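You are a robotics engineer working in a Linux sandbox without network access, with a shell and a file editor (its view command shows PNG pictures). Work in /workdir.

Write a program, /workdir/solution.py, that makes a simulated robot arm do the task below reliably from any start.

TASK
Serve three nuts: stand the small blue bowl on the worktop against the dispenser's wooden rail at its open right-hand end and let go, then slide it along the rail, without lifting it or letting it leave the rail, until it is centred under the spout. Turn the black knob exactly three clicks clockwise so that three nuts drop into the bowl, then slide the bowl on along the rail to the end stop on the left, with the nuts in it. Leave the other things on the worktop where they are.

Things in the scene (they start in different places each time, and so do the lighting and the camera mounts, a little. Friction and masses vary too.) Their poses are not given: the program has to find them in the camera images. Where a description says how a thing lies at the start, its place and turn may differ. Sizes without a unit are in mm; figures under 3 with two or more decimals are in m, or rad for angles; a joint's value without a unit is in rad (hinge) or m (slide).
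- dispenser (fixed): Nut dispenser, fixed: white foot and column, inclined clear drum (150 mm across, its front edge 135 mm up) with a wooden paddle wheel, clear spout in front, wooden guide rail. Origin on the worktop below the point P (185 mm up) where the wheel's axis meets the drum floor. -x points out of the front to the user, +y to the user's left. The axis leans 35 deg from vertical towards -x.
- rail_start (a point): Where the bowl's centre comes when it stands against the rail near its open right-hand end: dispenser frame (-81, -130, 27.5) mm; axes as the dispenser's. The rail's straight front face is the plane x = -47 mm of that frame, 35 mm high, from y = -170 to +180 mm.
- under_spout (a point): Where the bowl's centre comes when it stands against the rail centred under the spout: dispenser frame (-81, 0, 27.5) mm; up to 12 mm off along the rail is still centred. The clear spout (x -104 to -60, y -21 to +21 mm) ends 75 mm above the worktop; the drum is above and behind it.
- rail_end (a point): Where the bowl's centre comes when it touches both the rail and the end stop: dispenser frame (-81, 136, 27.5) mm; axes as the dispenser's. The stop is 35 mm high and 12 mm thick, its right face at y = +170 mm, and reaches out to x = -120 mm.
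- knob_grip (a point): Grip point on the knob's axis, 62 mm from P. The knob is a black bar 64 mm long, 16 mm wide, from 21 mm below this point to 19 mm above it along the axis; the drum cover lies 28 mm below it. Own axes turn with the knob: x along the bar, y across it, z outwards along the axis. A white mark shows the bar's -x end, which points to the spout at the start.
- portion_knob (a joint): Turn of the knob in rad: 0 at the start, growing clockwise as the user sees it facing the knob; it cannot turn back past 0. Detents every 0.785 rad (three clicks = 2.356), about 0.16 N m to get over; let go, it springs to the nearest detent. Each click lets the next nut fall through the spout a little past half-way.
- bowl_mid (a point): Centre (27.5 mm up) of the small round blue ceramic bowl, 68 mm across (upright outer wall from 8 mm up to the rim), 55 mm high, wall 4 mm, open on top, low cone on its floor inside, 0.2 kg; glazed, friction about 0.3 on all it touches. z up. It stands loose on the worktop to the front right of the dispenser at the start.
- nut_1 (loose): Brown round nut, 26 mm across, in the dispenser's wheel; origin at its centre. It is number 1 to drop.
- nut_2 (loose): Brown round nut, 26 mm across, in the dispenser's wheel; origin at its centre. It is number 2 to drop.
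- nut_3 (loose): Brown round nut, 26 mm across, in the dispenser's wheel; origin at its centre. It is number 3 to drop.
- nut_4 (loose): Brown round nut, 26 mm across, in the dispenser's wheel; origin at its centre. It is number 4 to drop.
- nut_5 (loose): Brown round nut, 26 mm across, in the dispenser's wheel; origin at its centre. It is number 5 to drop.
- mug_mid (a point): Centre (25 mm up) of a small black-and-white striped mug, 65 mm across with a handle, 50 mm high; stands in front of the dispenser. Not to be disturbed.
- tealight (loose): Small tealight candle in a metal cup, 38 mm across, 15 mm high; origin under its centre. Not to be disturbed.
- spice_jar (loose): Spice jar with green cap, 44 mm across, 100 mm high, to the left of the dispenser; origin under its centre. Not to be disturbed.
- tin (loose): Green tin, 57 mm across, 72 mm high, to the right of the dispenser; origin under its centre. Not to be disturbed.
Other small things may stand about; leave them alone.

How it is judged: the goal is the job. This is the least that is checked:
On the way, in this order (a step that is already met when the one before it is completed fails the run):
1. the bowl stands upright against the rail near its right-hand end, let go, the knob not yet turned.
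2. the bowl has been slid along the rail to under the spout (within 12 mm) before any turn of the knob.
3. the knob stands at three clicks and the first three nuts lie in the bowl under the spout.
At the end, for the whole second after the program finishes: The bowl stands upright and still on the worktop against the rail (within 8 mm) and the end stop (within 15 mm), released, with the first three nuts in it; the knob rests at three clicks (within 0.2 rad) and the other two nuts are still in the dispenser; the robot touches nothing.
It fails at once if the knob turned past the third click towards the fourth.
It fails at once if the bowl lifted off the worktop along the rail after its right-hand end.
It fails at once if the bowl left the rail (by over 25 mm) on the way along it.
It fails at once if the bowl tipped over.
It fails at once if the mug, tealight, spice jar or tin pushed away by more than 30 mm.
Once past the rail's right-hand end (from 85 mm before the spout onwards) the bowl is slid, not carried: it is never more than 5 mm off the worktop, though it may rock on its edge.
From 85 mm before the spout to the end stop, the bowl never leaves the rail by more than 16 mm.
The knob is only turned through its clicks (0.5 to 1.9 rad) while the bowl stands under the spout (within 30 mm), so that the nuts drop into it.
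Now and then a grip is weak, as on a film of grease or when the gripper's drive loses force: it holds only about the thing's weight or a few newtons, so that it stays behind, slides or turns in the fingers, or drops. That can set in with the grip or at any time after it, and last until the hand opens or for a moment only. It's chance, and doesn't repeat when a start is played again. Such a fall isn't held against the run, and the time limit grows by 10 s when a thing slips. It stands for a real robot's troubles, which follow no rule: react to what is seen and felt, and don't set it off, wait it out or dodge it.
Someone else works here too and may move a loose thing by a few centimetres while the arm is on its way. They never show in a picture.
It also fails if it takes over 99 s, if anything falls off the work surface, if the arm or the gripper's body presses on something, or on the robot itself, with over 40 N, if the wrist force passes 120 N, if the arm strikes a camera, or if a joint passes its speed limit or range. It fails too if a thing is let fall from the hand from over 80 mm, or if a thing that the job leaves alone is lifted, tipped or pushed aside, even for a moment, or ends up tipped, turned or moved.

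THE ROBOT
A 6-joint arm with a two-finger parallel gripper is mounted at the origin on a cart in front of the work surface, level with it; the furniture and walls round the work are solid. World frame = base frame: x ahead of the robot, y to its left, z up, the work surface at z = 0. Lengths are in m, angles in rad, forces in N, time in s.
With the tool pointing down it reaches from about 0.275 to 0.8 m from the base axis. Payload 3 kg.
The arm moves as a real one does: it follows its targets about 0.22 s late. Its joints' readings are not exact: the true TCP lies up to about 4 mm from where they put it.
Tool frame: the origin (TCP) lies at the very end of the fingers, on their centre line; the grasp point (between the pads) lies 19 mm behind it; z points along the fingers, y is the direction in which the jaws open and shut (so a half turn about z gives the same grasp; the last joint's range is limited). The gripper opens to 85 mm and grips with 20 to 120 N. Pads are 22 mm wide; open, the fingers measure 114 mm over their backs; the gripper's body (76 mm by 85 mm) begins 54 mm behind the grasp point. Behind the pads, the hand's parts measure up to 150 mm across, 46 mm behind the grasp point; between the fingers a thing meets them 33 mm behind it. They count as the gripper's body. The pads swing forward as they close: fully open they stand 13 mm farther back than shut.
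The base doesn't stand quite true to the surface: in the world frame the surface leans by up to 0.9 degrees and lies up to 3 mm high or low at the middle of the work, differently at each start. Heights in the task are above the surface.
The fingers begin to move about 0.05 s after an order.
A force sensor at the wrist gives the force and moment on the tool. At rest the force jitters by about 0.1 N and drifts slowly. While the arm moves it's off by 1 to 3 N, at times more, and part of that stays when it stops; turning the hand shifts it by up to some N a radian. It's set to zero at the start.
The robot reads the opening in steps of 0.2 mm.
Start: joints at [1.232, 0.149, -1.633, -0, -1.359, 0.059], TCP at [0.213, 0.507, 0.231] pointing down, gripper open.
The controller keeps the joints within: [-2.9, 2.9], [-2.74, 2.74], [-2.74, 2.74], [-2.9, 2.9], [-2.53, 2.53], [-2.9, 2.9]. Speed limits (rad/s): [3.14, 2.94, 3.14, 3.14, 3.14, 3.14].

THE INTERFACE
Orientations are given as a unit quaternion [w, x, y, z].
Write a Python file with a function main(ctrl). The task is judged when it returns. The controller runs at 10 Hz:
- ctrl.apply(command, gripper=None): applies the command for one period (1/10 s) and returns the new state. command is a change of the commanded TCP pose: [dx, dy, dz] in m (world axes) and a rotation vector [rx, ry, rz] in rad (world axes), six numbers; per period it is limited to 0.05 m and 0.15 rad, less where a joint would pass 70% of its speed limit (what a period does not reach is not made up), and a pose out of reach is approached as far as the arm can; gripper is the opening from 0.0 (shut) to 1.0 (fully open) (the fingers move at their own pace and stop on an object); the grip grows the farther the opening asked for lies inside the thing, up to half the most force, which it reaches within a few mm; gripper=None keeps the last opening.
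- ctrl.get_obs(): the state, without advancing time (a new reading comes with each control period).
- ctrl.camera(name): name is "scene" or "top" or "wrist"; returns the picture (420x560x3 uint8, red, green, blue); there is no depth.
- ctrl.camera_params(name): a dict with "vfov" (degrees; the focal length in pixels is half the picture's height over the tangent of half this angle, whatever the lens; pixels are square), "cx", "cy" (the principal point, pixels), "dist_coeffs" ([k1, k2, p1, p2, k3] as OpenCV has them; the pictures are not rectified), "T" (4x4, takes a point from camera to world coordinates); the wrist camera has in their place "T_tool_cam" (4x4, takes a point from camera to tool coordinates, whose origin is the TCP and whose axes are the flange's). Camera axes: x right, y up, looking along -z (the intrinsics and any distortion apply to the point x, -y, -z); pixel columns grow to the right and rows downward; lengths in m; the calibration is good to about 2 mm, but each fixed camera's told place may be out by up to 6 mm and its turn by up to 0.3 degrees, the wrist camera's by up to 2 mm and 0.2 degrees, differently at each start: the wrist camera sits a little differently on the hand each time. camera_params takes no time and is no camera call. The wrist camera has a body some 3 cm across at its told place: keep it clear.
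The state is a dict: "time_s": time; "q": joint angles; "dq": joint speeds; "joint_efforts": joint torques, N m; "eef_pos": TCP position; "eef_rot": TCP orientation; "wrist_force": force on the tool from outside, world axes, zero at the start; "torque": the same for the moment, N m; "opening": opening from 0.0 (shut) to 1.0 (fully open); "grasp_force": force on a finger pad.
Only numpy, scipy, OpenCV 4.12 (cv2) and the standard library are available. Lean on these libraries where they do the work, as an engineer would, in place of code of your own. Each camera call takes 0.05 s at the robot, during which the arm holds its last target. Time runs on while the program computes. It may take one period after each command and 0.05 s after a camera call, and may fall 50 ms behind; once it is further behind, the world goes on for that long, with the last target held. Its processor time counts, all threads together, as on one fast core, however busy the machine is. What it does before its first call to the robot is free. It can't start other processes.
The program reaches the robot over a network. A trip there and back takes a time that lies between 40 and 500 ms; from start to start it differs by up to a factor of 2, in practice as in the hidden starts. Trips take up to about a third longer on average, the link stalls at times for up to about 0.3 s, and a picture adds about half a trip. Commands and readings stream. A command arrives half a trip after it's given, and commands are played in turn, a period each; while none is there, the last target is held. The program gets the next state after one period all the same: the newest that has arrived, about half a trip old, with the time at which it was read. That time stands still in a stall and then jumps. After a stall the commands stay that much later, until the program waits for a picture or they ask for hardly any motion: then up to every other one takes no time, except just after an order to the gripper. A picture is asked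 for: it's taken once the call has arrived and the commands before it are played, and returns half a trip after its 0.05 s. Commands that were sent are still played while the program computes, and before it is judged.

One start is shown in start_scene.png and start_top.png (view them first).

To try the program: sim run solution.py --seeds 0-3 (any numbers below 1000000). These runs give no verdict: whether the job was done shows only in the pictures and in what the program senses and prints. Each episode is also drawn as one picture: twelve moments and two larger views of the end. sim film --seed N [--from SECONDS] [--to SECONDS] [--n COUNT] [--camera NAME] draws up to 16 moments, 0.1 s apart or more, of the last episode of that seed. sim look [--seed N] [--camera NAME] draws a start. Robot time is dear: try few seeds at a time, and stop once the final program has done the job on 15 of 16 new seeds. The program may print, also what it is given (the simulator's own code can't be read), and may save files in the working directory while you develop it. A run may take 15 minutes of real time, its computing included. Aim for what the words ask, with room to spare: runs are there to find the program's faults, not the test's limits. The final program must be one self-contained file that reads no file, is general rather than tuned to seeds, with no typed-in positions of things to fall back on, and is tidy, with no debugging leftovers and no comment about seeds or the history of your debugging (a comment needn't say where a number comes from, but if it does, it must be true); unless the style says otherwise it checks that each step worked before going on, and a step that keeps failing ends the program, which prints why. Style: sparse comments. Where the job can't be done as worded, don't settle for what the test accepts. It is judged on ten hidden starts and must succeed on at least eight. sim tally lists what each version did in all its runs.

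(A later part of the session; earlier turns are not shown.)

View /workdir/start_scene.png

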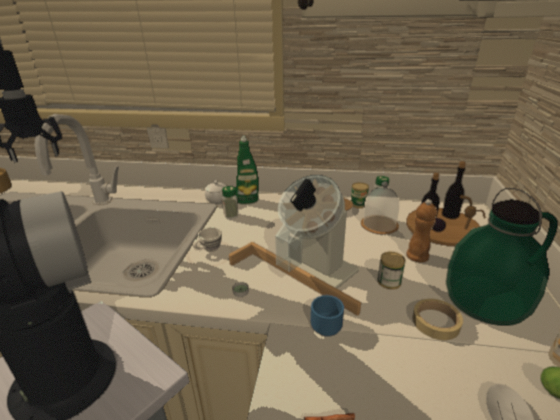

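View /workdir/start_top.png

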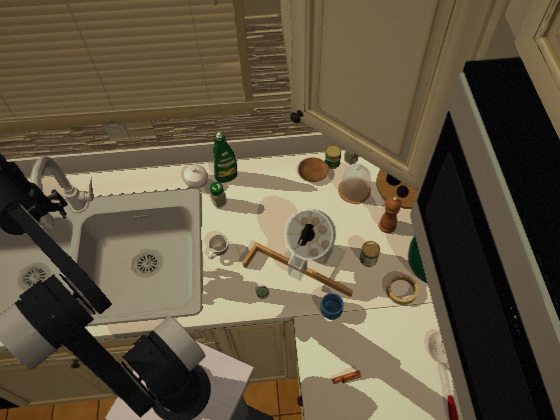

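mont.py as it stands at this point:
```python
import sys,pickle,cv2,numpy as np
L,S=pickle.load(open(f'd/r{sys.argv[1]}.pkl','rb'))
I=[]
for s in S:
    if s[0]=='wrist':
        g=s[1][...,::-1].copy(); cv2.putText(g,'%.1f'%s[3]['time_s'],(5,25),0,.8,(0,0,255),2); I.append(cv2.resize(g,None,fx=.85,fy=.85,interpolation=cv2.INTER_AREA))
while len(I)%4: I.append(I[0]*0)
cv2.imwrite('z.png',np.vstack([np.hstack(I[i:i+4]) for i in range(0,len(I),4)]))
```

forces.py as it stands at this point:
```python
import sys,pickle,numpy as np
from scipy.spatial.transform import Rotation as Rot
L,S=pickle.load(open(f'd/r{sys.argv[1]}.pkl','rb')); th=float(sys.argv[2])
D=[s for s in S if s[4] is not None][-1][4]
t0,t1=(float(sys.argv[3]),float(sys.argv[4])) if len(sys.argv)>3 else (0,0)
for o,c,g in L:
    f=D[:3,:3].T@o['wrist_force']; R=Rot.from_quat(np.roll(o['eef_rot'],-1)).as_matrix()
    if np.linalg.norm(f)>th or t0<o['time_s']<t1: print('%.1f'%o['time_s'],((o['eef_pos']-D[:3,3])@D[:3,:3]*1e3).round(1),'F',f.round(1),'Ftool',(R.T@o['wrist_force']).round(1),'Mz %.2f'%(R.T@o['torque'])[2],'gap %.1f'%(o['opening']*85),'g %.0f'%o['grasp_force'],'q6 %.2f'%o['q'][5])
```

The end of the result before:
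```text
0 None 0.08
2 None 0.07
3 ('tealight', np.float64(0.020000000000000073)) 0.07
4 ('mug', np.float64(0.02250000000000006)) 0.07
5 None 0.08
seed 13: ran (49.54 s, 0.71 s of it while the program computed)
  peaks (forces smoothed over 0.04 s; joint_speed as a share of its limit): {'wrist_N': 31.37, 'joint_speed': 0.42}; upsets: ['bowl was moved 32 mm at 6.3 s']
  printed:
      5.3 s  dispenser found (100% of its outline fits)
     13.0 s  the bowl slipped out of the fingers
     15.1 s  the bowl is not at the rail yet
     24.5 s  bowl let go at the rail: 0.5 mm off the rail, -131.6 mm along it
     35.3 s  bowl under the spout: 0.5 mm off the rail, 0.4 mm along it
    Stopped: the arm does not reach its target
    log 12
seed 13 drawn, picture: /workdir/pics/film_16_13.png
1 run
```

```bash
cd /workdir; python3 - <<'E'
import pickle
L,S=pickle.load(open('d/r12.pkl','rb'))
for s in S[-7:]: print(round(s[3]['time_s'],1),s[3]['q'].round(2))
E
sed -i 's/LAST_JOINT_LIMIT = 2.0/LAST_JOINT_LIMIT = 2.65/; s/and .a. not in st: st\[.a.\]=len(s.L)/and False: pass/' dev.py; sim run dev.py --seeds 40-40; python3 mont.py 13
```

View /workdir/z.png

```text
34.3 [-0.6   0.11 -2.33  1.33 -0.84 -1.76]
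39.2 [ 0.08 -0.4  -2.18 -0.12 -0.76  0.2 ]
43.6 [ 0.09 -0.39 -2.18 -0.14 -0.76 -2.9 ]
44.3 [ 0.1  -0.39 -2.18 -0.14 -0.76 -2.9 ]
45.3 [ 0.1  -0.4  -2.18 -0.14 -0.76 -2.9 ]
46.3 [ 0.1  -0.4  -2.18 -0.14 -0.76 -2.9 ]
47.3 [ 0.1  -0.4  -2.18 -0.14 -0.76 -2.9 ]
seed 40: ran (67.84 s, 0.8 s of it while the program computed)
  peaks (forces smoothed over 0.04 s; joint_speed as a share of its limit): {'wrist_N': 48.41, 'joint_speed': 0.43}
  printed:
      5.3 s  dispenser found (95% of its outline fits)
     18.1 s  bowl let go at the rail: 0.2 mm off the rail, -131.9 mm along it
     28.4 s  bowl under the spout: -0.1 mm off the rail, 0.6 mm along it
     41.7 s  the knob is slipping in the fingers
     43.5 s  knob at 1 clicks
     51.6 s  knob at 3 clicks
     66.4 s  bowl at the end stop with 3 nuts in view: 0.2 mm off the rail, 135.6 mm along it
    log 13
seed 40 drawn, picture: /workdir/pics/film_17_40.png
1 run
```

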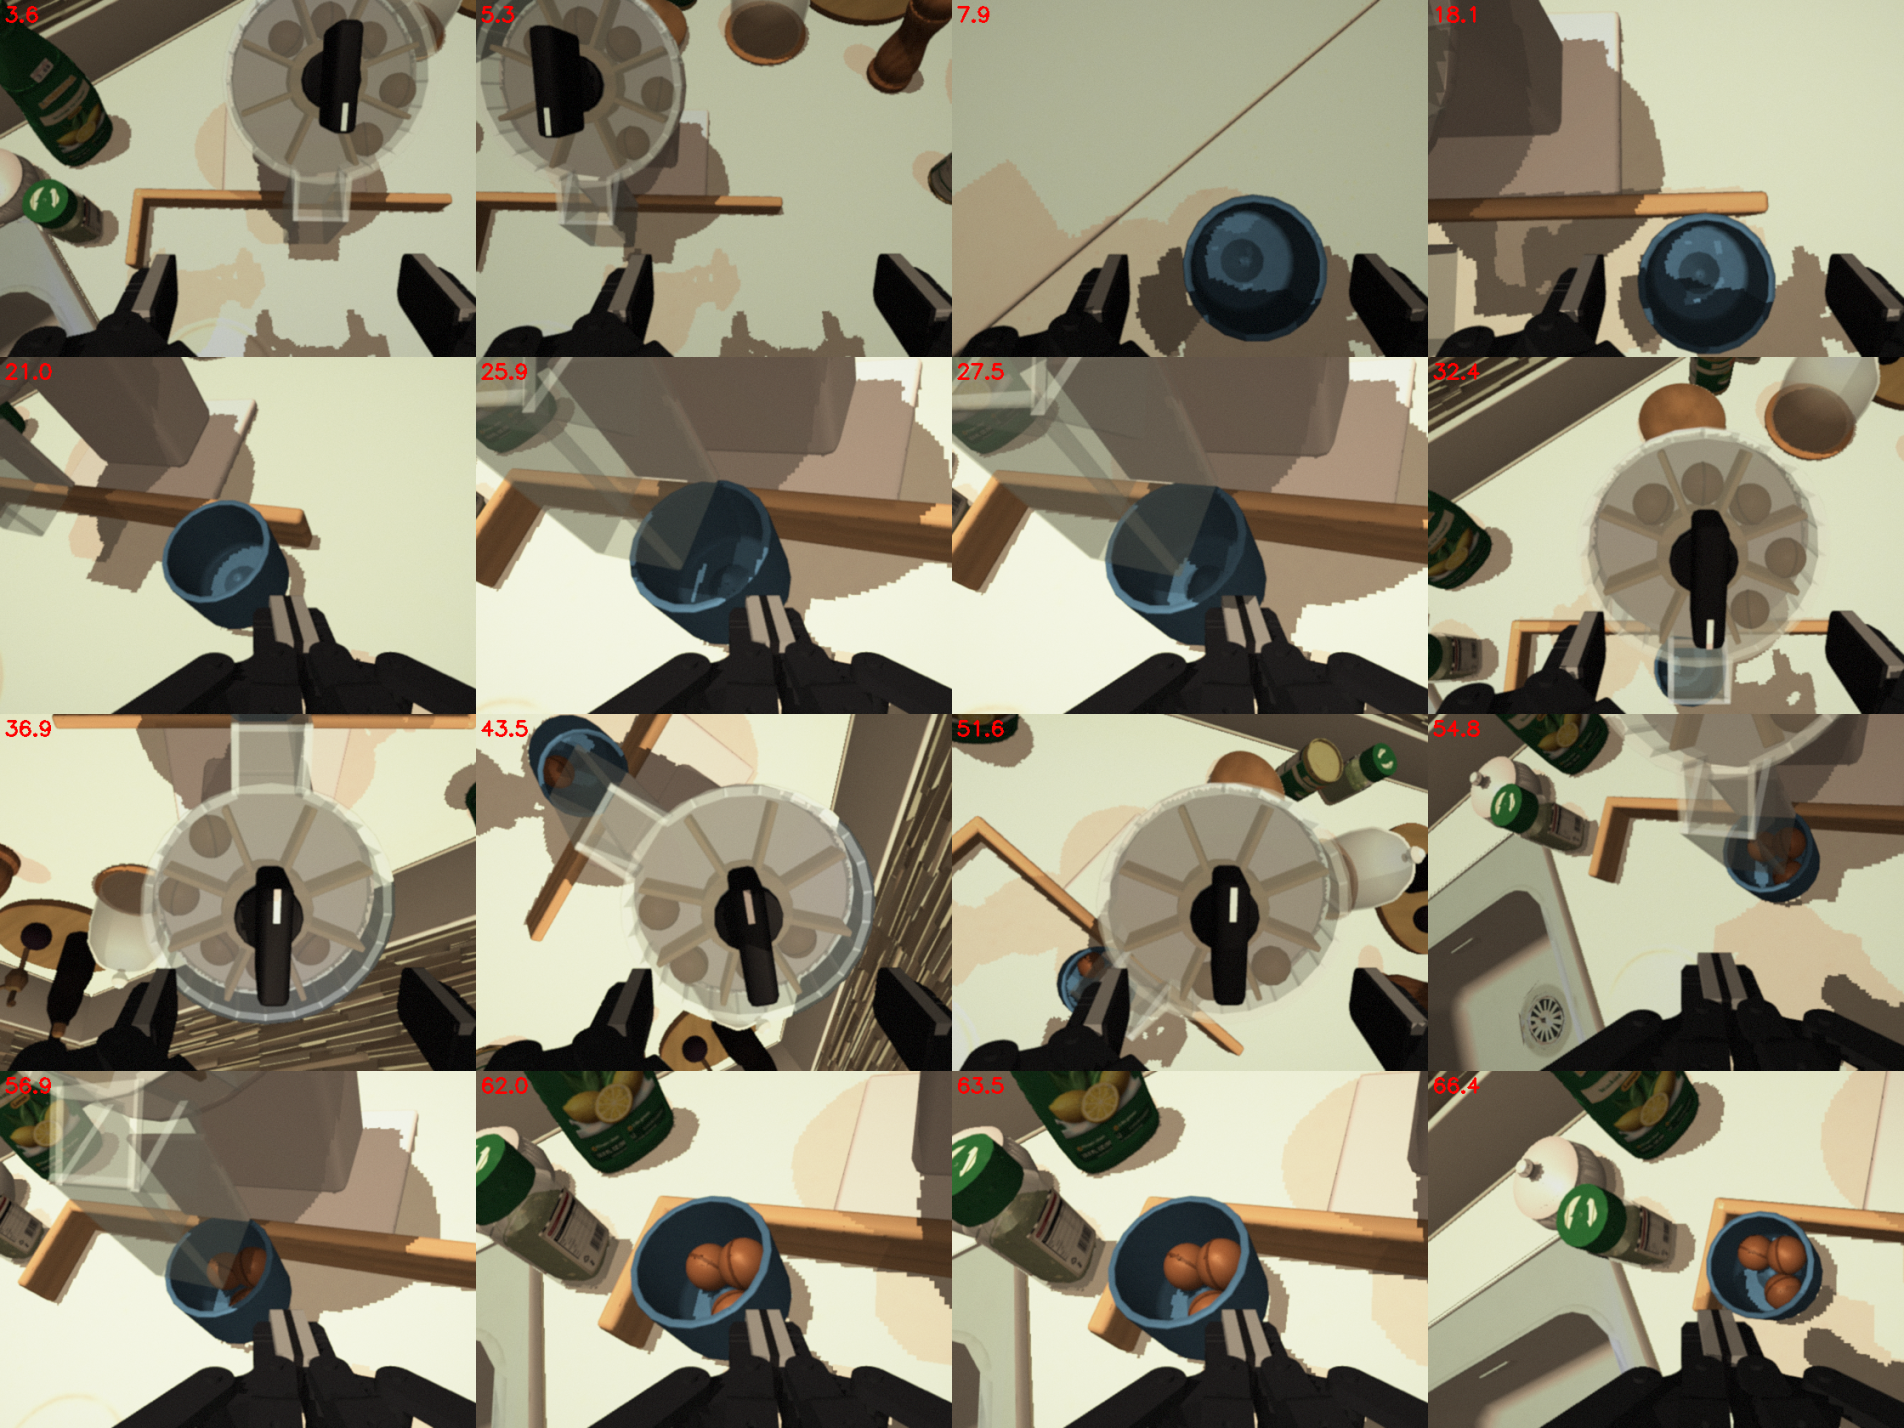

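```bash
cd /workdir; python3 forces.py 13 30 | cut -c1-130 | head -20; sed -n 1,400p solution.py; awk 'length>120' solution.py
```

```text
10.1 [-241.9 -379.2   22.9] F [-9.3  4.1 33.4] Ftool [  5.6  -3.6 -34.2] Mz -0.04 gap 67.4 g 65 q6 -1.10
10.2 [-241.9 -379.2   22.9] F [-9.2  4.  33.3] Ftool [  5.6  -3.5 -34.1] Mz -0.03 gap 67.4 g 65 q6 -1.10
38.8 [-26.4  -1.2 225.9] F [-28.8  36.4  12.2] Ftool [ 16.6  36.5 -26.5] Mz 0.05 gap 15.2 g 63 q6 -2.77
38.9 [-26.4  -1.2 225.9] F [-28.9  36.7  12.2] Ftool [ 16.7  36.7 -26.5] Mz 0.05 gap 15.2 g 63 q6 -2.77
39.0 [-26.4  -1.2 225.9] F [-28.8  36.7  12.2] Ftool [ 16.6  36.7 -26.5] Mz 0.04 gap 15.2 g 63 q6 -2.77
39.1 [-26.4  -1.2 225.9] F [-25.   36.8   9.3] Ftool [ 15.1  36.9 -21.9] Mz 0.05 gap 15.5 g 38 q6 -2.77
39.2 [-26.4  -1.2 225.9] F [-22.1  36.7   6.2] Ftool [ 14.6  36.8 -17.7] Mz 0.03 gap 15.7 g 26 q6 -2.77
39.3 [-26.4  -1.2 225.9] F [-22.1  36.9   6.3] Ftool [ 14.5  36.9 -17.8] Mz 0.03 gap 15.7 g 26 q6 -2.77
39.4 [-26.4  -1.2 225.9] F [-22.1  36.9   6.2] Ftool [ 14.6  36.9 -17.7] Mz 0.04 gap 15.7 g 26 q6 -2.77
39.5 [-26.4  -1.2 225.9] F [-22.3  36.8   6.1] Ftool [ 14.8  36.8 -17.8] Mz 0.00 gap 15.7 g 26 q6 -2.77
39.6 [-26.4  -1.2 225.9] F [-22.4  36.5   6.2] Ftool [ 15.   36.4 -17.8] Mz 0.01 gap 15.7 g 26 q6 -2.77
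39.7 [-26.4  -1.2 225.9] F [-22.4  36.4   6.1] Ftool [ 15.5  36.2 -17.8] Mz -0.02 gap 15.7 g 26 q6 -2.76
39.8 [-26.4  -1.2 225.9] F [-22.7  36.4   6.2] Ftool [ 16.6  35.8 -18.1] Mz -0.06 gap 15.7 g 26 q6 -2.73
39.9 [-26.4  -1.2 225.9] F [-22.4  34.3   6.1] Ftool [ 17.8  32.9 -17.8] Mz -0.13 gap 15.7 g 26 q6 -2.69
40.0 [-26.4  -1.3 225.9] F [-21.8  34.5   6.5] Ftool [ 18.5  32.5 -17.8] Mz -0.15 gap 15.7 g 26 q6 -2.65
40.1 [-26.4  -1.3 225.9] F [-22.7  32.6   7.1] Ftool [ 20.9  28.9 -18.8] Mz -0.20 gap 15.7 g 26 q6 -2.57
40.2 [-26.4  -1.3 225.9] F [-24.3  32.1   7. ] Ftool [ 23.9  26.7 -19.6] Mz -0.16 gap 15.7 g 26 q6 -2.50
40.3 [-26.4  -1.3 225.9] F [-24.3  30.1   7.3] Ftool [ 25.1  22.9 -19.8] Mz -0.09 gap 15.7 g 26 q6 -2.43
40.4 [-26.4  -1.4 225.8] F [-24.   28.4   7.9] Ftool [ 25.6  19.6 -20.2] Mz 0.02 gap 15.7 g 26 q6 -2.35
40.5 [-26.4  -1.4 225.8] F [-25.4  26.7   7.9] Ftool [ 27.3  15.4 -21. ] Mz 0.10 gap 15.7 g 26 q6 -2.26
"""Serve three nuts: bowl to the rail, slide it under the spout, three clicks, slide it to the end stop."""
from contextlib import contextmanager

import cv2
import numpy as np
from scipy.optimize import least_squares
from scipy.spatial.transform import Rotation as Rot

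cv2.setNumThreads(1)
MM = 1e-3
PERIOD = 0.1
STROKE = 0.085
LAST_JOINT_LIMIT = 2.85
GRIP_STIFFNESS = 110e3  # on the high side, in N on a pad per m of ordered opening
GIVE = 1.5e-6  # m per N and period: slow enough to stay stable over the network's delay


class Failure(Exception):
    """A step could not be done."""


class Bump(Failure):
    """The hand met something it should not have."""


def pose(xyz=(0, 0, 0), axes='z', angles=0.0):
    T = np.eye(4)
    T[:3, :3] = Rot.from_euler(axes, angles).as_matrix()
    T[:3, 3] = xyz
    return T


def carry(T, points):
    return np.asarray(points) @ T[:3, :3].T + T[:3, 3]


def change(A, B):
    """Shift and rotation vector, in world axes, that take pose A to pose B."""
    return np.r_[B[:3, 3] - A[:3, 3], Rot.from_matrix(B[:3, :3] @ A[:3, :3].T).as_rotvec()]


def box(xs, ys, zs, radius=0.0):
    """Points whose hull is a box with rounded edges (sizes in mm)."""
    signs = np.array([(x, y, z) for x in (-1, 1) for y in (-1, 1) for z in (-1, 1)])
    limits = np.sort(np.array([xs, ys, zs], float))
    corners = limits.mean(1) + signs * (np.diff(limits)[:, 0] / 2 - radius)
    fan = (signs[1:] + 1) / 2
    fan *= radius / np.linalg.norm(fan, axis=1, keepdims=True)
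    return np.unique((corners[:, None] + signs[:, None] * fan).reshape(-1, 3), axis=0) * MM


def rings(*sections):
    """Points whose hull is a body of revolution with the given (radius, height) sections in mm."""
    a = np.linspace(0, 2 * np.pi, 48, endpoint=False)
    return np.vstack([np.c_[r * np.cos(a), r * np.sin(a), np.full(len(a), z)] for r, z in sections]) * MM


# Shapes and places in the dispenser's frame; the knob's and the bowl's shapes in their own.
WHEEL = pose((0, 0, 0.185), 'y', np.radians(-35))
KNOB = WHEEL @ pose((0, 0, 0.062))
RAIL = [box((-47, -35), (-170, 180), (0, 35), 3), box((-120, -35), (170, 182), (0, 35), 3)]
DRUM = carry(WHEEL, rings((80, -6), (80, 37)))
SPOUT = box((-106, -58), (-23, 23), (75, 160))
BAR = box((-32, 32), (-8, 8), (-21, 19), 3)
HUB = rings((19, -28), (19, -21))
BOWL = rings((27, 0), (34, 8), (34, 55))
LANE_X, START_Y, SPOUT_Y, END_Y = -0.081, -0.132, 0.0, 0.136
BOWL_RADIUS, BAR_WIDTH = 0.034, 0.016
BYSTANDERS = {'mug': (0.0325, 0.05), 'tealight': (0.019, 0.015), 'spice jar': (0.022, 0.1)}  # radius, height
CLICK = np.pi / 4
CLICKS = 3

# Hand orientations in the dispenser's frame. The pushing hand leans to the front to pass under the
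# spout, and to the right to keep the wrist from straightening.
DOWN = pose(axes='x', angles=np.pi)
SURVEY = pose(axes='y', angles=np.radians(-38)) @ DOWN
GRASP = pose(axes='y', angles=np.radians(-25)) @ DOWN
PUSH = pose(axes='YX', angles=np.radians([-45, 28])) @ DOWN
PEEK = pose(axes='YX', angles=np.radians([-25, 30])) @ DOWN
GRASP_Z, HOVER_Z, PADS_BEHIND_TCP = 0.047, 0.100, 0.027
KNOB_CLEAR, KNOB_HOLD = 0.04, -0.014  # TCP along the knob's axis
# The shut fingertips touch the bowl in front of its middle, so they also press it to the rail.
PUSH_X, PUSH_Z, PUSH_BEHIND = -0.103, 0.040, 0.035


class View:
    """One picture with its camera model and colour cues that are little affected by shadows."""

    def __init__(self, image, params, T):
        self.image = image
        f = image.shape[0] / 2 / np.tan(np.radians(params['vfov']) / 2)
        self.K = np.array([[f, 0, params['cx']], [0, f, params['cy']], [0, 0, 1]])
        self.dist = np.asarray(params['dist_coeffs'], float)
        self.to_cam = np.diag([1., -1, -1, 1]) @ np.linalg.inv(T)
        self.hidden = np.zeros(image.shape[:2], np.uint8)
        rgb = cv2.GaussianBlur(image.astype(np.float32), (0, 0), 0.8)
        pixels = rgb[::6, ::6].reshape(-1, 3)
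        light = pixels.sum(1)
        rgb /= np.median(pixels[light >= np.percentile(light, 80)], axis=0)
        r, g, b = cv2.split(np.log(rgb + 0.04))
        self.cue = {'brown': r - b, 'blue': np.minimum(b - r, 3 * (b - g)), 'dark': -np.log(rgb.mean(2) + 0.1)}

    def project(self, points):
        c = carry(self.to_cam, np.reshape(points, (-1, 3)))
        c[:, 2] = np.maximum(c[:, 2], 0.35 * np.hypot(c[:, 0], c[:, 1]))
        return cv2.projectPoints(c, np.zeros(3), np.zeros(3), self.K, self.dist)[0][:, 0]

    def paint(self, mask, points):
        return cv2.fillConvexPoly(mask, cv2.convexHull(np.int32(np.round(self.project(points)))), 1)

    def flatten(self, layer, T, xs, ys):
        """The layer resampled on the grid xs by ys in the xy plane of frame T."""
        grid = np.array([[0, xs[1] - xs[0], xs[0]], [ys[1] - ys[0], 0, ys[0]], [0, 0, 1]])
        H = self.K @ (self.to_cam @ T)[:3, [0, 1, 3]] @ grid
        return cv2.warpPerspective(layer, H, (len(ys), len(xs)), flags=cv2.INTER_LINEAR | cv2.WARP_INVERSE_MAP)

    def outline(self, T, part, blockers):
        """Points on the visible outline of a convex part at pose T, and their outward normals in the picture."""
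        uv = self.project(carry(T, part))
        hull = cv2.convexHull(np.float32(uv), returnPoints=False)[:, 0]
        rows = []
        for i, j in zip(hull, np.roll(hull, -1)):
            d = uv[j] - uv[i]
            length = np.hypot(*d)
            n = int(min(length / 5 + 0.6, 80))
            rows += [np.r_[part[i] + (part[j] - part[i]) * (k + 0.5) / n, d[1] / length, -d[0] / length]
                     for k in range(n)]
        rows = np.reshape(rows, (-1, 5))
        if not len(rows):
            return rows
        hidden = self.hidden.copy()
        for blocker in blockers:
            self.paint(hidden, blocker)
        hidden[[0, -1]] = hidden[:, [0, -1]] = 1
        hidden = cv2.dilate(hidden, np.ones((9, 9), np.uint8))
        return rows[self.sample(hidden, self.project(carry(T, rows[:, :3]))[None])[0] == 0]

    @staticmethod
    def sample(layer, uv):
        return cv2.remap(layer, np.float32(uv), None, cv2.INTER_LINEAR, borderMode=cv2.BORDER_REPLICATE)

    def match(self, T, parts, cue, blockers, reach):
        """Rows (model point, normal, pixel) of edges found near the parts' outline, and how many were sought."""
        rows = np.vstack([self.outline(T, part, [carry(T, p) for p in parts if p is not part] + blockers)
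                          for part in parts])
        if not len(rows):
            return np.zeros((0, 7)), 0
        uv, normals = self.project(carry(T, rows[:, :3])), rows[:, 3:]
        steps = np.arange(-reach - 2, reach + 3)
        profile = self.sample(self.cue[cue], uv[:, None] + steps[:, None] * normals[:, None])
        drop = profile[:, :-2] - profile[:, 2:]
        k = 1 + drop[:, 1:-1].argmax(1)
        a, b, c = (drop[np.arange(len(k)), k + i] for i in (-1, 0, 1))
        shift = steps[k + 1] + np.clip((a - c) / np.minimum(2 * (a - 2 * b + c), -1e-6), -0.5, 0.5)
        shift += 0.7  # logarithmic cues put a blurred edge inside the darker thing
        return np.c_[rows, uv + shift[:, None] * normals][b > 0.1], len(rows)


def fit(T0, spread, targets, reaches):
    """Refine pose T0 on (view, parts, cue, blockers) targets, with a prior on its shift and turn.

    Returns the pose and the share of the visible outline that agrees with it.
    """
    spread = np.asarray(spread, float)
    free = spread > 0

    def moved(x):
        d = np.zeros(6)
        d[free] = x * spread[free]
        return T0 @ pose(d[:3], 'xyz', d[3:])

    def misfit(x):
        T = moved(x)
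        return np.concatenate([((view.project(carry(T, m[:, :3])) - m[:, 5:]) * m[:, 3:5]).sum(1)
                               for view, m, _ in matches if len(m)])

    def residuals(x, scale):
        e = misfit(x) / scale
        return np.r_[np.sign(e) * scale * np.sqrt(np.log1p(e * e)), 5 * x]

    x = np.zeros(free.sum())
    for reach in reaches:
        matches = [(view, *view.match(moved(x), *what, reach)) for view, *what in targets]
        if sum(len(m) for _, m, _ in matches) < 10:
            return T0, 0.0
        x = least_squares(residuals, x, args=(max(1.0, reach / 5),), max_nfev=8, ftol=1e-3).x
    return moved(x), np.sum(np.abs(misfit(x)) < 2.5) / sum(n for _, _, n in matches)


def spot_dispenser(view):
    """Rough dispenser pose from the L shape of its wooden rail."""
    cell, half = 0.004, 55
    xs, ys = np.arange(0.1, 1.05, cell), np.arange(-0.7, 0.6, cell)
    wood = np.clip(view.flatten(view.cue['brown'], pose((0, 0, 0.025)), xs, ys), 0, 0.7)
    found = []
    for yaw in np.radians(np.arange(-36, 37, 3)):
        shape = np.zeros((2 * half + 1,) * 2, np.uint8)
        for part in RAIL:
            cells = carry(pose(angles=yaw), part)[:, 1::-1] / cell + half
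            cv2.fillConvexPoly(shape, cv2.convexHull(np.int32(np.round(cells))), 1)
        border = cv2.dilate(shape, np.ones((9, 9), np.uint8)) - cv2.dilate(shape, np.ones((3, 3), np.uint8))
        score = cv2.matchTemplate(wood, np.float32(shape / shape.sum() - border / border.sum()), cv2.TM_CCORR)
        _, top, _, (j, i) = cv2.minMaxLoc(score)
        found.append((top, xs[i + half], ys[j + half], yaw))
    top, x, y, yaw = max(found)
    if top < 0.15:
        raise Failure('the dispenser\'s rail is not to be seen')
    return pose((x, y, 0), 'z', yaw)


def spot_bowl(view, frame):
    """Rough place of the bowl in the dispenser's frame: the bluest bowl-sized patch, or None."""
    cell = 0.003
    xs, ys = np.arange(-0.5, 0.08, cell), np.arange(-0.55, 0.22, cell)
    blue = np.clip(view.cue['blue'], 0, 0.4) * (view.hidden == 0)
    blue = view.flatten(blue, frame @ pose((0, 0, 0.04)), xs, ys)
    disc = cv2.getStructuringElement(cv2.MORPH_ELLIPSE, (25, 25)).astype(np.float32)
    _, top, _, (j, i) = cv2.minMaxLoc(cv2.filter2D(blue, -1, disc / disc.sum(), borderType=cv2.BORDER_CONSTANT))
    return np.array([xs[i], ys[j]]) if top > 0.08 else None


def thing_in_lane(views, frame, bowl):
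    """A round thing whose top edge reaches into the bowl's lane: (name, how far), or None."""
    cell, pad = MM, 36
    xs, ys = np.arange(-0.19, -0.03, cell), np.arange(-0.21, 0.2, cell)
    found = []
    for name, (radius, height) in BYSTANDERS.items():
        hits = seen = 0
        for view in views:
            plane = frame @ pose((0, 0, height))
            dark = view.flatten(view.cue['dark'], plane, xs, ys)
            gx, gy = (cv2.Sobel(dark, -1, *order) / 8 for order in ((0, 1), (1, 0)))
            blue = cv2.morphologyEx(np.uint8(view.cue['blue'] > 0.25), cv2.MORPH_OPEN, np.ones((5, 5), np.uint8))
            free = 1 - cv2.dilate(view.hidden | blue, np.ones((9, 9), np.uint8))
            free = cv2.erode(view.flatten(free, plane, xs, ys), None)
            for a in np.linspace(0, 2 * np.pi, 32, endpoint=False):
                c, s = np.cos(a), np.sin(a)
                edge = np.abs(gx * c + gy * s) > 0.03 + 2 * np.abs(gy * c - gx * s)
                i, j = (pad + round((radius / cell - 1) * k) for k in (c, s))
                ring = np.s_[i:i + len(xs) - 2 * pad, j:j + len(ys) - 2 * pad]
                hits = hits + (cv2.dilate(np.uint8(edge), None) * free)[ring]
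                seen = seen + free[ring]
        not_bowl = np.hypot(xs[pad:-pad, None] - bowl[0], ys[pad:-pad] - bowl[1]) > 0.045
        _, top, _, (j, i) = cv2.minMaxLoc(not_bowl * hits / np.maximum(seen, 40))
        depth = xs[i + pad] + radius - (LANE_X - BOWL_RADIUS)
        if top > 0.85 and depth > 4 * MM:
            found.append((top, name, depth))
    return max(found)[1:] if found else None


def count_nuts(view, bowl):
    """Number of nut-sized brown discs seen through the mouth of the bowl at pose `bowl`."""
    mouth = view.paint(np.zeros_like(view.hidden), carry(bowl, rings((28, 55)))) * (view.hidden == 0)
    votes = np.float32(np.where(view.cue['brown'] > 0.03, 1, -1) * mouth)
    radius = view.K[0, 0] * 0.013 / carry(view.to_cam @ bowl, (0, 0, 0.02))[2]
    disc = cv2.getStructuringElement(cv2.MORPH_ELLIPSE, (2 * round(radius) - 1,) * 2).astype(np.float32)
    for count in range(6):
        _, top, _, centre = cv2.minMaxLoc(cv2.filter2D(votes, -1, disc / disc.sum()))
        if top < 0.12:
            break
        cv2.circle(votes, centre, round(1.15 * radius), 0, -1)
    return count


def finger_shapes(opening):
    """Pads, finger backs and links in the tool frame."""
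    y, z = opening * STROKE / 2 / MM, -13 * opening ** 2
    sides = (-1, 1)
    return ([box((-11, 11), (s * y, s * (y + 7)), (z - 38, z), 1) for s in sides],
            [box((-7, 7), (s * (y + 5), s * (y + 14)), (z - 45, z - 6), 2) for s in sides],
            [box((-18, 18), (s * y, s * 80), (z - 70, z - 42)) for s in sides])


class Arm:
    """Smooth, force-guarded moves of the commanded pose, and pictures with the pose they were taken from."""

    def __init__(self, ctrl):
        self.ctrl = ctrl
        self.obs = ctrl.get_obs()
        self.target = self.measured()
        self.lens = ctrl.camera_params('wrist')
        self.mount = np.array(self.lens['T_tool_cam'])
        self.unloaded = None

    def measured(self):
        T = pose(self.obs['eef_pos'])
        T[:3, :3] = Rot.from_quat(np.roll(self.obs['eef_rot'], -1)).as_matrix()
        return T

    @property
    def gap(self):
        return self.obs['opening'] * STROKE

    def step(self, delta, gap=None):
        if self.unloaded is not None:
            delta = delta + np.r_[GIVE * (self.obs['wrist_force'] - self.unloaded), 0, 0, 0]
        self.obs = self.ctrl.apply(delta, None if gap is None else gap / STROKE)
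        self.target[:3, 3] += delta[:3]
        self.target[:3, :3] = Rot.from_rotvec(delta[3:]).as_matrix() @ self.target[:3, :3]

    def hold(self, seconds, gap=None):
        for _ in range(round(seconds / PERIOD)):
            self.step(np.zeros(6), gap)

    def move(self, goal, speed=0.2, turn_rate=0.75, gap=None, limit=25.0, unless=None):
        """Go straight to the goal at the given mean speeds; False if `unless` cut the move short."""
        d = change(self.target, goal)
        length, angle = np.linalg.norm(d[:3]), np.linalg.norm(d[3:])
        n = int(max(length / speed, angle / turn_rate, 2.5 * np.sqrt(length), 0.2) / PERIOD) + 1
        before, trail = self.obs['wrist_force'], []
        for share in np.diff(1 - np.cos(np.linspace(0, np.pi, n + 1))) / 2:
            self.step(d * share, gap)
            trail.append(d * share)
            force = np.linalg.norm(self.obs['wrist_force'] - before)
            if force > limit:
                for delta in trail[:-9:-1]:
                    self.step(-delta)
                raise Bump(f'the hand met {force:.0f} N on its way')
            if unless and unless():
                return False
        return True

    def grip(self, width):
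        """Close firmly on a thing of the given width; False if the grip is no good."""
        shut = width - 8 * MM
        for _ in range(22):
            before = self.obs['grasp_force']
            self.hold(PERIOD, shut)
            if min(before, self.obs['grasp_force']) > 45:
                return abs(self.gap - width) < 5 * MM
            if self.gap < shut + MM:
                break
        return False

    def ease(self, force):
        """Relax a firm grip to about the given force, without falling below it."""
        order = self.gap
        for _ in range(3):
            felt = self.obs['grasp_force']
            if felt < force + 10:
                return
            order += (felt - force) / GRIP_STIFFNESS
            for _ in range(12):
                self.hold(PERIOD, order)
                if self.obs['grasp_force'] < felt - 2:
                    break
            self.hold(0.2)

    @contextmanager
    def yielding(self):
        """Within this block the target gives way to forces on the hand."""
        self.unloaded = self.obs['wrist_force']
        try:
            yield
        finally:
            self.unloaded = None

    def snap(self):
        """A wrist picture taken at rest on the target, with the tool's pose."""
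        self.hold(0.5)
        for _ in range(5):
            image = self.ctrl.camera('wrist')
            self.obs = self.ctrl.get_obs()
            off = change(self.measured(), self.target)
            if np.linalg.norm(off[:3]) < 2.5 * MM and np.linalg.norm(off[3:]) < 0.012:
                return image, self.measured()
            if np.abs(self.obs['dq']).max() < 0.01:
                goal, self.target = self.target, self.measured()
                self.move(goal, speed=0.1, turn_rate=0.4)
            self.hold(0.5)
        raise Failure('the arm does not reach its target')

    def calibrate(self, images):
        """Correct the camera's place on the hand by where the open fingers show in its pictures."""
        pads, backs, links = finger_shapes(1.0)
        targets = [(View(image, self.lens, self.mount), pads, 'dark', backs + links) for image in images]
        shift, share = fit(np.eye(4), [3 * MM] * 3 + [0] * 3, targets, (12, 6, 4))
        if share > 0.5 and np.linalg.norm(shift[:3, 3]) < 6 * MM:
            self.mount = np.linalg.inv(shift) @ self.mount

    def view(self, image, tool):
        view = View(image, self.lens, tool @ self.mount)
        for parts in finger_shapes(self.obs['opening']):
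            for part in parts:
                view.paint(view.hidden, carry(tool, part))
        return view

    def look(self):
        return self.view(*self.snap())


class Job:
    """The steps of the job; `frame` is the dispenser's pose and `bowl` the bowl's (x, y) in it."""

    def __init__(self, ctrl):
        self.ctrl, self.arm = ctrl, Arm(ctrl)
        self.frame = self.bowl = self.last_view = None

    def report(self, text):
        print(f'{self.arm.obs["time_s"]:5.1f} s  {text}')
```

```bash
cd /workdir; sed -i 's/^GIVE = 1.5e-6/GIVE = 2.5e-6/; /^        self.image = image$/d' solution.py; sim run solution.py --seeds 1000-1003; sim tally | tail -1
```

```text
seed 1000: ran (35.23 s, 0.36 s of it while the program computed)
  peaks (forces smoothed over 0.04 s; joint_speed as a share of its limit): {'wrist_N': 50.14, 'joint_speed': 0.35}; upsets: ['bowl was moved 30 mm at 5.4 s']
  printed:
      5.3 s  dispenser found (94% of its outline fits)
     17.7 s  bowl let go at the rail: 0.3 mm off the rail, -133.3 mm along it
     24.1 s  the hand met 24 N on its way
     27.3 s  the hand met 31 N on its way
     30.1 s  the hand met 21 N on its way
    Stopped: the hand met 26 N on its way.
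seed 1001: ran (60.38 s, 0.24 s of it while the program computed)
  peaks (forces smoothed over 0.04 s; joint_speed as a share of its limit): {'wrist_N': 35.38, 'joint_speed': 0.48}; upsets: ['bowl was moved 31 mm at 6.6 s']
  printed:
      5.4 s  dispenser found (97% of its outline fits)
     18.0 s  bowl let go at the rail: -0.1 mm off the rail, -132.5 mm along it
     28.4 s  bowl under the spout: 0.1 mm off the rail, 0.6 mm along it
     42.2 s  knob at 3 clicks
     59.0 s  bowl at the end stop with 3 nuts in view: 0.2 mm off the rail, 135.3 mm along it
seed 1002: ran (60.46 s, 0.39 s of it while the program computed)
  peaks (forces smoothed over 0.04 s; joint_speed as a share of its limit): {'wrist_N': 35.73, 'joint_speed': 0.48}
  printed:
      5.6 s  dispenser found (99% of its outline fits)
     17.3 s  bowl let go at the rail: 0.2 mm off the rail, -132.4 mm along it
     28.0 s  bowl under the spout: -0.2 mm off the rail, 0.1 mm along it
     42.1 s  knob at 3 clicks
     59.0 s  bowl at the end stop with 3 nuts in view: -0.0 mm off the rail, 135.7 mm along it
seed 1003: ran (61.54 s, 0.36 s of it while the program computed)
  peaks (forces smoothed over 0.04 s; joint_speed as a share of its limit): {'wrist_N': 37.16, 'joint_speed': 0.43}; upsets: ['bowl was moved 34 mm at 6.4 s']
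  printed:
      5.7 s  dispenser found (97% of its outline fits)
     18.0 s  bowl let go at the rail: 1.4 mm off the rail, -132.6 mm along it
     28.6 s  bowl under the spout: 0.8 mm off the rail, 0.7 mm along it
     43.3 s  knob at 3 clicks
     60.1 s  bowl at the end stop with 3 nuts in view: 0.6 mm off the rail, 136.2 mm along it
seed 1000 drawn, picture: /workdir/pics/film_21_1000.png
seed 1001 drawn, picture: /workdir/pics/film_21_1001.png
seed 1002 drawn, picture: /workdir/pics/film_21_1002.png
seed 1003 drawn, picture: /workdir/pics/film_21_1003.png
4 run
version 12, solution.py as it stands: 4 runs, on seeds 1000-1003; peak wrist force 50 N, highest fall 97 mm, largest shift of a thing to be left alone 0 mm
```

```bash
cd /workdir; cat solution.py logger.txt > dev.py; sim run dev.py --seeds 1000-1000; python3 forces.py 14 2.5 | awk '$1>20' | cut -c1-120 | head -70; python3 mont.py 14
```

View /workdir/z.png

```text
seed 1000: ran (35.37 s, 0.75 s of it while the program computed)
  peaks (forces smoothed over 0.04 s; joint_speed as a share of its limit): {'wrist_N': 48.44, 'joint_speed': 0.35}; upsets: ['bowl was moved 30 mm at 5.4 s']
  printed:
      5.3 s  dispenser found (94% of its outline fits)
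     17.7 s  bowl let go at the rail: 0.3 mm off the rail, -133.4 mm along it
     24.1 s  the hand met 24 N on its way
     27.2 s  the hand met 26 N on its way
     30.1 s  the hand met 21 N on its way
    Stopped: the hand met 27 N on its way
    log 14
seed 1000 drawn, picture: /workdir/pics/film_22_1000.png
1 run
22.9 [-103.2 -164.9   40. ] F [-3.1 -1.7  0.9] Ftool [-1.5  0.2 -3.3] Mz -0.01 gap -0.0 g 2 q6 -1.79
22.9 [-103.5 -160.    40.3] F [-6.1 -3.1  0.6] Ftool [-3.8  0.5 -5.6] Mz -0.02 gap -0.0 g 3 q6 -1.79
23.1 [-103.7 -154.8   40.3] F [-8.4 -4.8  2. ] Ftool [-4.6  0.8 -8.8] Mz -0.03 gap -0.0 g 4 q6 -1.79
23.1 [-104.  -149.7   40.2] F [-12.3  -6.1   3.9] Ftool [ -6.   0. -13.] Mz -0.04 gap -0.0 g 7 q6 -1.80
23.2 [-104.7 -143.4   39.9] F [-22.1  -8.9   7.3] Ftool [-10.4  -1.9 -22.5] Mz -0.05 gap -0.0 g 11 q6 -1.80
23.4 [-105.2 -137.5   39.6] F [-22.1 -10.4   6.7] Ftool [-10.9  -0.4 -22.8] Mz -0.06 gap -0.0 g 12 q6 -1.80
23.4 [-105.2 -131.6   39.7] F [-21.2  -8.5   6.1] Ftool [-10.7  -1.6 -21. ] Mz -0.06 gap -0.0 g 11 q6 -1.80
23.6 [-105.2 -130.    39.9] F [-20.9  -8.9   5.1] Ftool [-11.2  -0.8 -20.4] Mz -0.04 gap -0.0 g 11 q6 -1.80
23.6 [-105.  -130.1   40. ] F [-21.8  -8.1   3.6] Ftool [-12.9  -1.3 -19.7] Mz -0.06 gap -0.0 g 11 q6 -1.80
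23.8 [-102.8 -133.8   41.3] F [-9.1 -4.8  1. ] Ftool [-5.7  0.9 -8.5] Mz -0.02 gap -0.0 g 4 q6 -1.80
26.1 [-103.  -135.7   40.7] F [-2.  -2.9  0.2] Ftool [-1.2  1.8 -2.7] Mz 0.01 gap -0.0 g 1 q6 -1.80
26.2 [-103.2 -131.2   40.5] F [-4.7 -3.3  2.1] Ftool [-1.9  0.7 -5.8] Mz 0.00 gap -0.0 g 3 q6 -1.80
26.3 [-103.5 -125.3   40.5] F [-9.1 -5.7  3.9] Ftool [ -3.7   0.7 -10.8] Mz -0.02 gap -0.0 g 5 q6 -1.80
26.4 [-104.1 -119.    40.4] F [-21.  -11.1  10.6] Ftool [ -7.4  -0.7 -24.9] Mz -0.04 gap -0.0 g 11 q6 -1.80
26.5 [-105.2 -112.7   40.1] F [-34.4 -14.8  16.3] Ftool [-12.9  -3.8 -38.6] Mz -0.08 gap 0.0 g 17 q6 -1.80
26.6 [-106.1 -107.    39.8] F [-39.7 -18.5  19.8] Ftool [-14.2  -3.3 -45.8] Mz -0.09 gap -0.0 g 21 q6 -1.80
26.7 [-106.1 -101.3   39.8] F [-40.1 -17.9  18.5] Ftool [-15.4  -3.5 -44.9] Mz -0.09 gap -0.0 g 21 q6 -1.80
26.8 [-106.1  -96.8   39.9] F [-36.5 -16.3  16.5] Ftool [-14.3  -3.1 -40.7] Mz -0.08 gap -0.0 g 19 q6 -1.80
26.9 [-106.1  -96.4   39.9] F [-36.5 -16.5  16. ] Ftool [-14.6  -2.8 -40.5] Mz -0.08 gap -0.0 g 19 q6 -1.80
27.0 [-105.8  -96.9   40.1] F [-35.8 -11.9  12.4] Ftool [-16.7  -5.4 -35.6] Mz -0.11 gap 0.0 g 18 q6 -1.80
27.1 [-104.2 -100.5   41. ] F [-18.7  -6.8   5.5] Ftool [ -9.3  -2.  -18.3] Mz -0.06 gap 0.0 g 9 q6 -1.80
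29.2 [-103.4  -99.3   40.4] F [-8.3 -4.8  3. ] Ftool [-3.8  0.5 -9.3] Mz -0.02 gap -0.0 g 4 q6 -1.80
29.3 [-103.9  -93.3   40.4] F [-17.3  -9.5   8.5] Ftool [ -6.3  -0.1 -20.6] Mz -0.04 gap -0.0 g 9 q6 -1.80
29.4 [-104.7  -87.8   40.2] F [-26.2 -12.   12.1] Ftool [-10.   -2.1 -29.6] Mz -0.07 gap -0.0 g 14 q6 -1.80
29.5 [-105.6  -83.1   39.8] F [-33.4 -12.4  14.8] Ftool [-13.2  -5.1 -35.9] Mz -0.10 gap 0.0 g 17 q6 -1.80
29.6 [-106.   -82.    39.6] F [-33.4 -13.2  14. ] Ftool [-13.9  -4.1 -35.7] Mz -0.10 gap 0.0 g 17 q6 -1.80
29.6 [-106.   -81.9   39.7] F [-33.5 -13.1  14. ] Ftool [-13.9  -4.2 -35.7] Mz -0.10 gap 0.0 g 17 q6 -1.80
29.8 [-105.4  -83.4   40.1] F [-27.5  -8.5   8.8] Ftool [-13.3  -4.5 -26.7] Mz -0.08 gap 0.0 g 13 q6 -1.80
29.9 [-103.6  -86.5   41. ] F [-17.   -7.2   4.4] Ftool [ -8.9  -0.7 -16.7] Mz -0.04 gap -0.0 g 8 q6 -1.80
32.1 [-103.1  -86.2   40.5] F [-5.6 -2.5  1.3] Ftool [-3.  -0.1 -5.5] Mz -0.01 gap -0.0 g 3 q6 -1.80
32.2 [-103.4  -80.8   40.4] F [-10.   -5.2   4.6] Ftool [ -3.8  -0.2 -11.6] Mz -0.02 gap -0.0 g 5 q6 -1.80
32.3 [-103.7  -76.9   40.3] F [-15.2  -8.1   7.8] Ftool [ -5.3  -0.5 -18.1] Mz -0.04 gap -0.0 g 8 q6 -1.80
32.4 [-104.   -74.5   40.3] F [-19.8  -9.3   9.6] Ftool [ -7.3  -1.5 -22.7] Mz -0.04 gap -0.0 g 10 q6 -1.80
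32.5 [-104.3  -72.9   40.3] F [-22.5 -10.6  11.1] Ftool [ -8.1  -1.8 -25.9] Mz -0.05 gap -0.0 g 11 q6 -1.80
32.6 [-104.4  -72.4   40.3] F [-23.7 -11.   11.9] Ftool [ -8.4  -2.1 -27.3] Mz -0.06 gap -0.0 g 12 q6 -1.80
33.0 [-104.5  -71.8   40.1] F [-21.8 -10.1   9.9] Ftool [ -8.4  -1.6 -24.5] Mz -0.06 gap -0.0 g 11 q6 -1.80
33.1 [-104.4  -71.8   40.1] F [-21.8 -10.2  10. ] Ftool [ -8.4  -1.6 -24.6] Mz -0.06 gap -0.0 g 11 q6 -1.80
33.2 [-104.4  -71.8   40.2] F [-21.9 -10.1  10. ] Ftool [ -8.5  -1.6 -24.7] Mz -0.06 gap -0.0 g 11 q6 -1.80
33.3 [-104.4  -71.8   40.1] F [-21.8 -10.2  10. ] Ftool [ -8.3  -1.6 -24.6] Mz -0.06 gap -0.0 g 11 q6 -1.80
33.4 [-104.5  -72.1   40.1] F [-19.5  -7.5   7.4] Ftool [ -8.6  -2.3 -20.3] Mz -0.06 gap 0.0 g 10 q6 -1.80
33.5 [-104.5  -72.9   40.7] F [-6.8 -3.1  0.9] Ftool [-4.1  0.2 -6.3] Mz -0.02 gap -0.0 g 3 q6 -1.80
```

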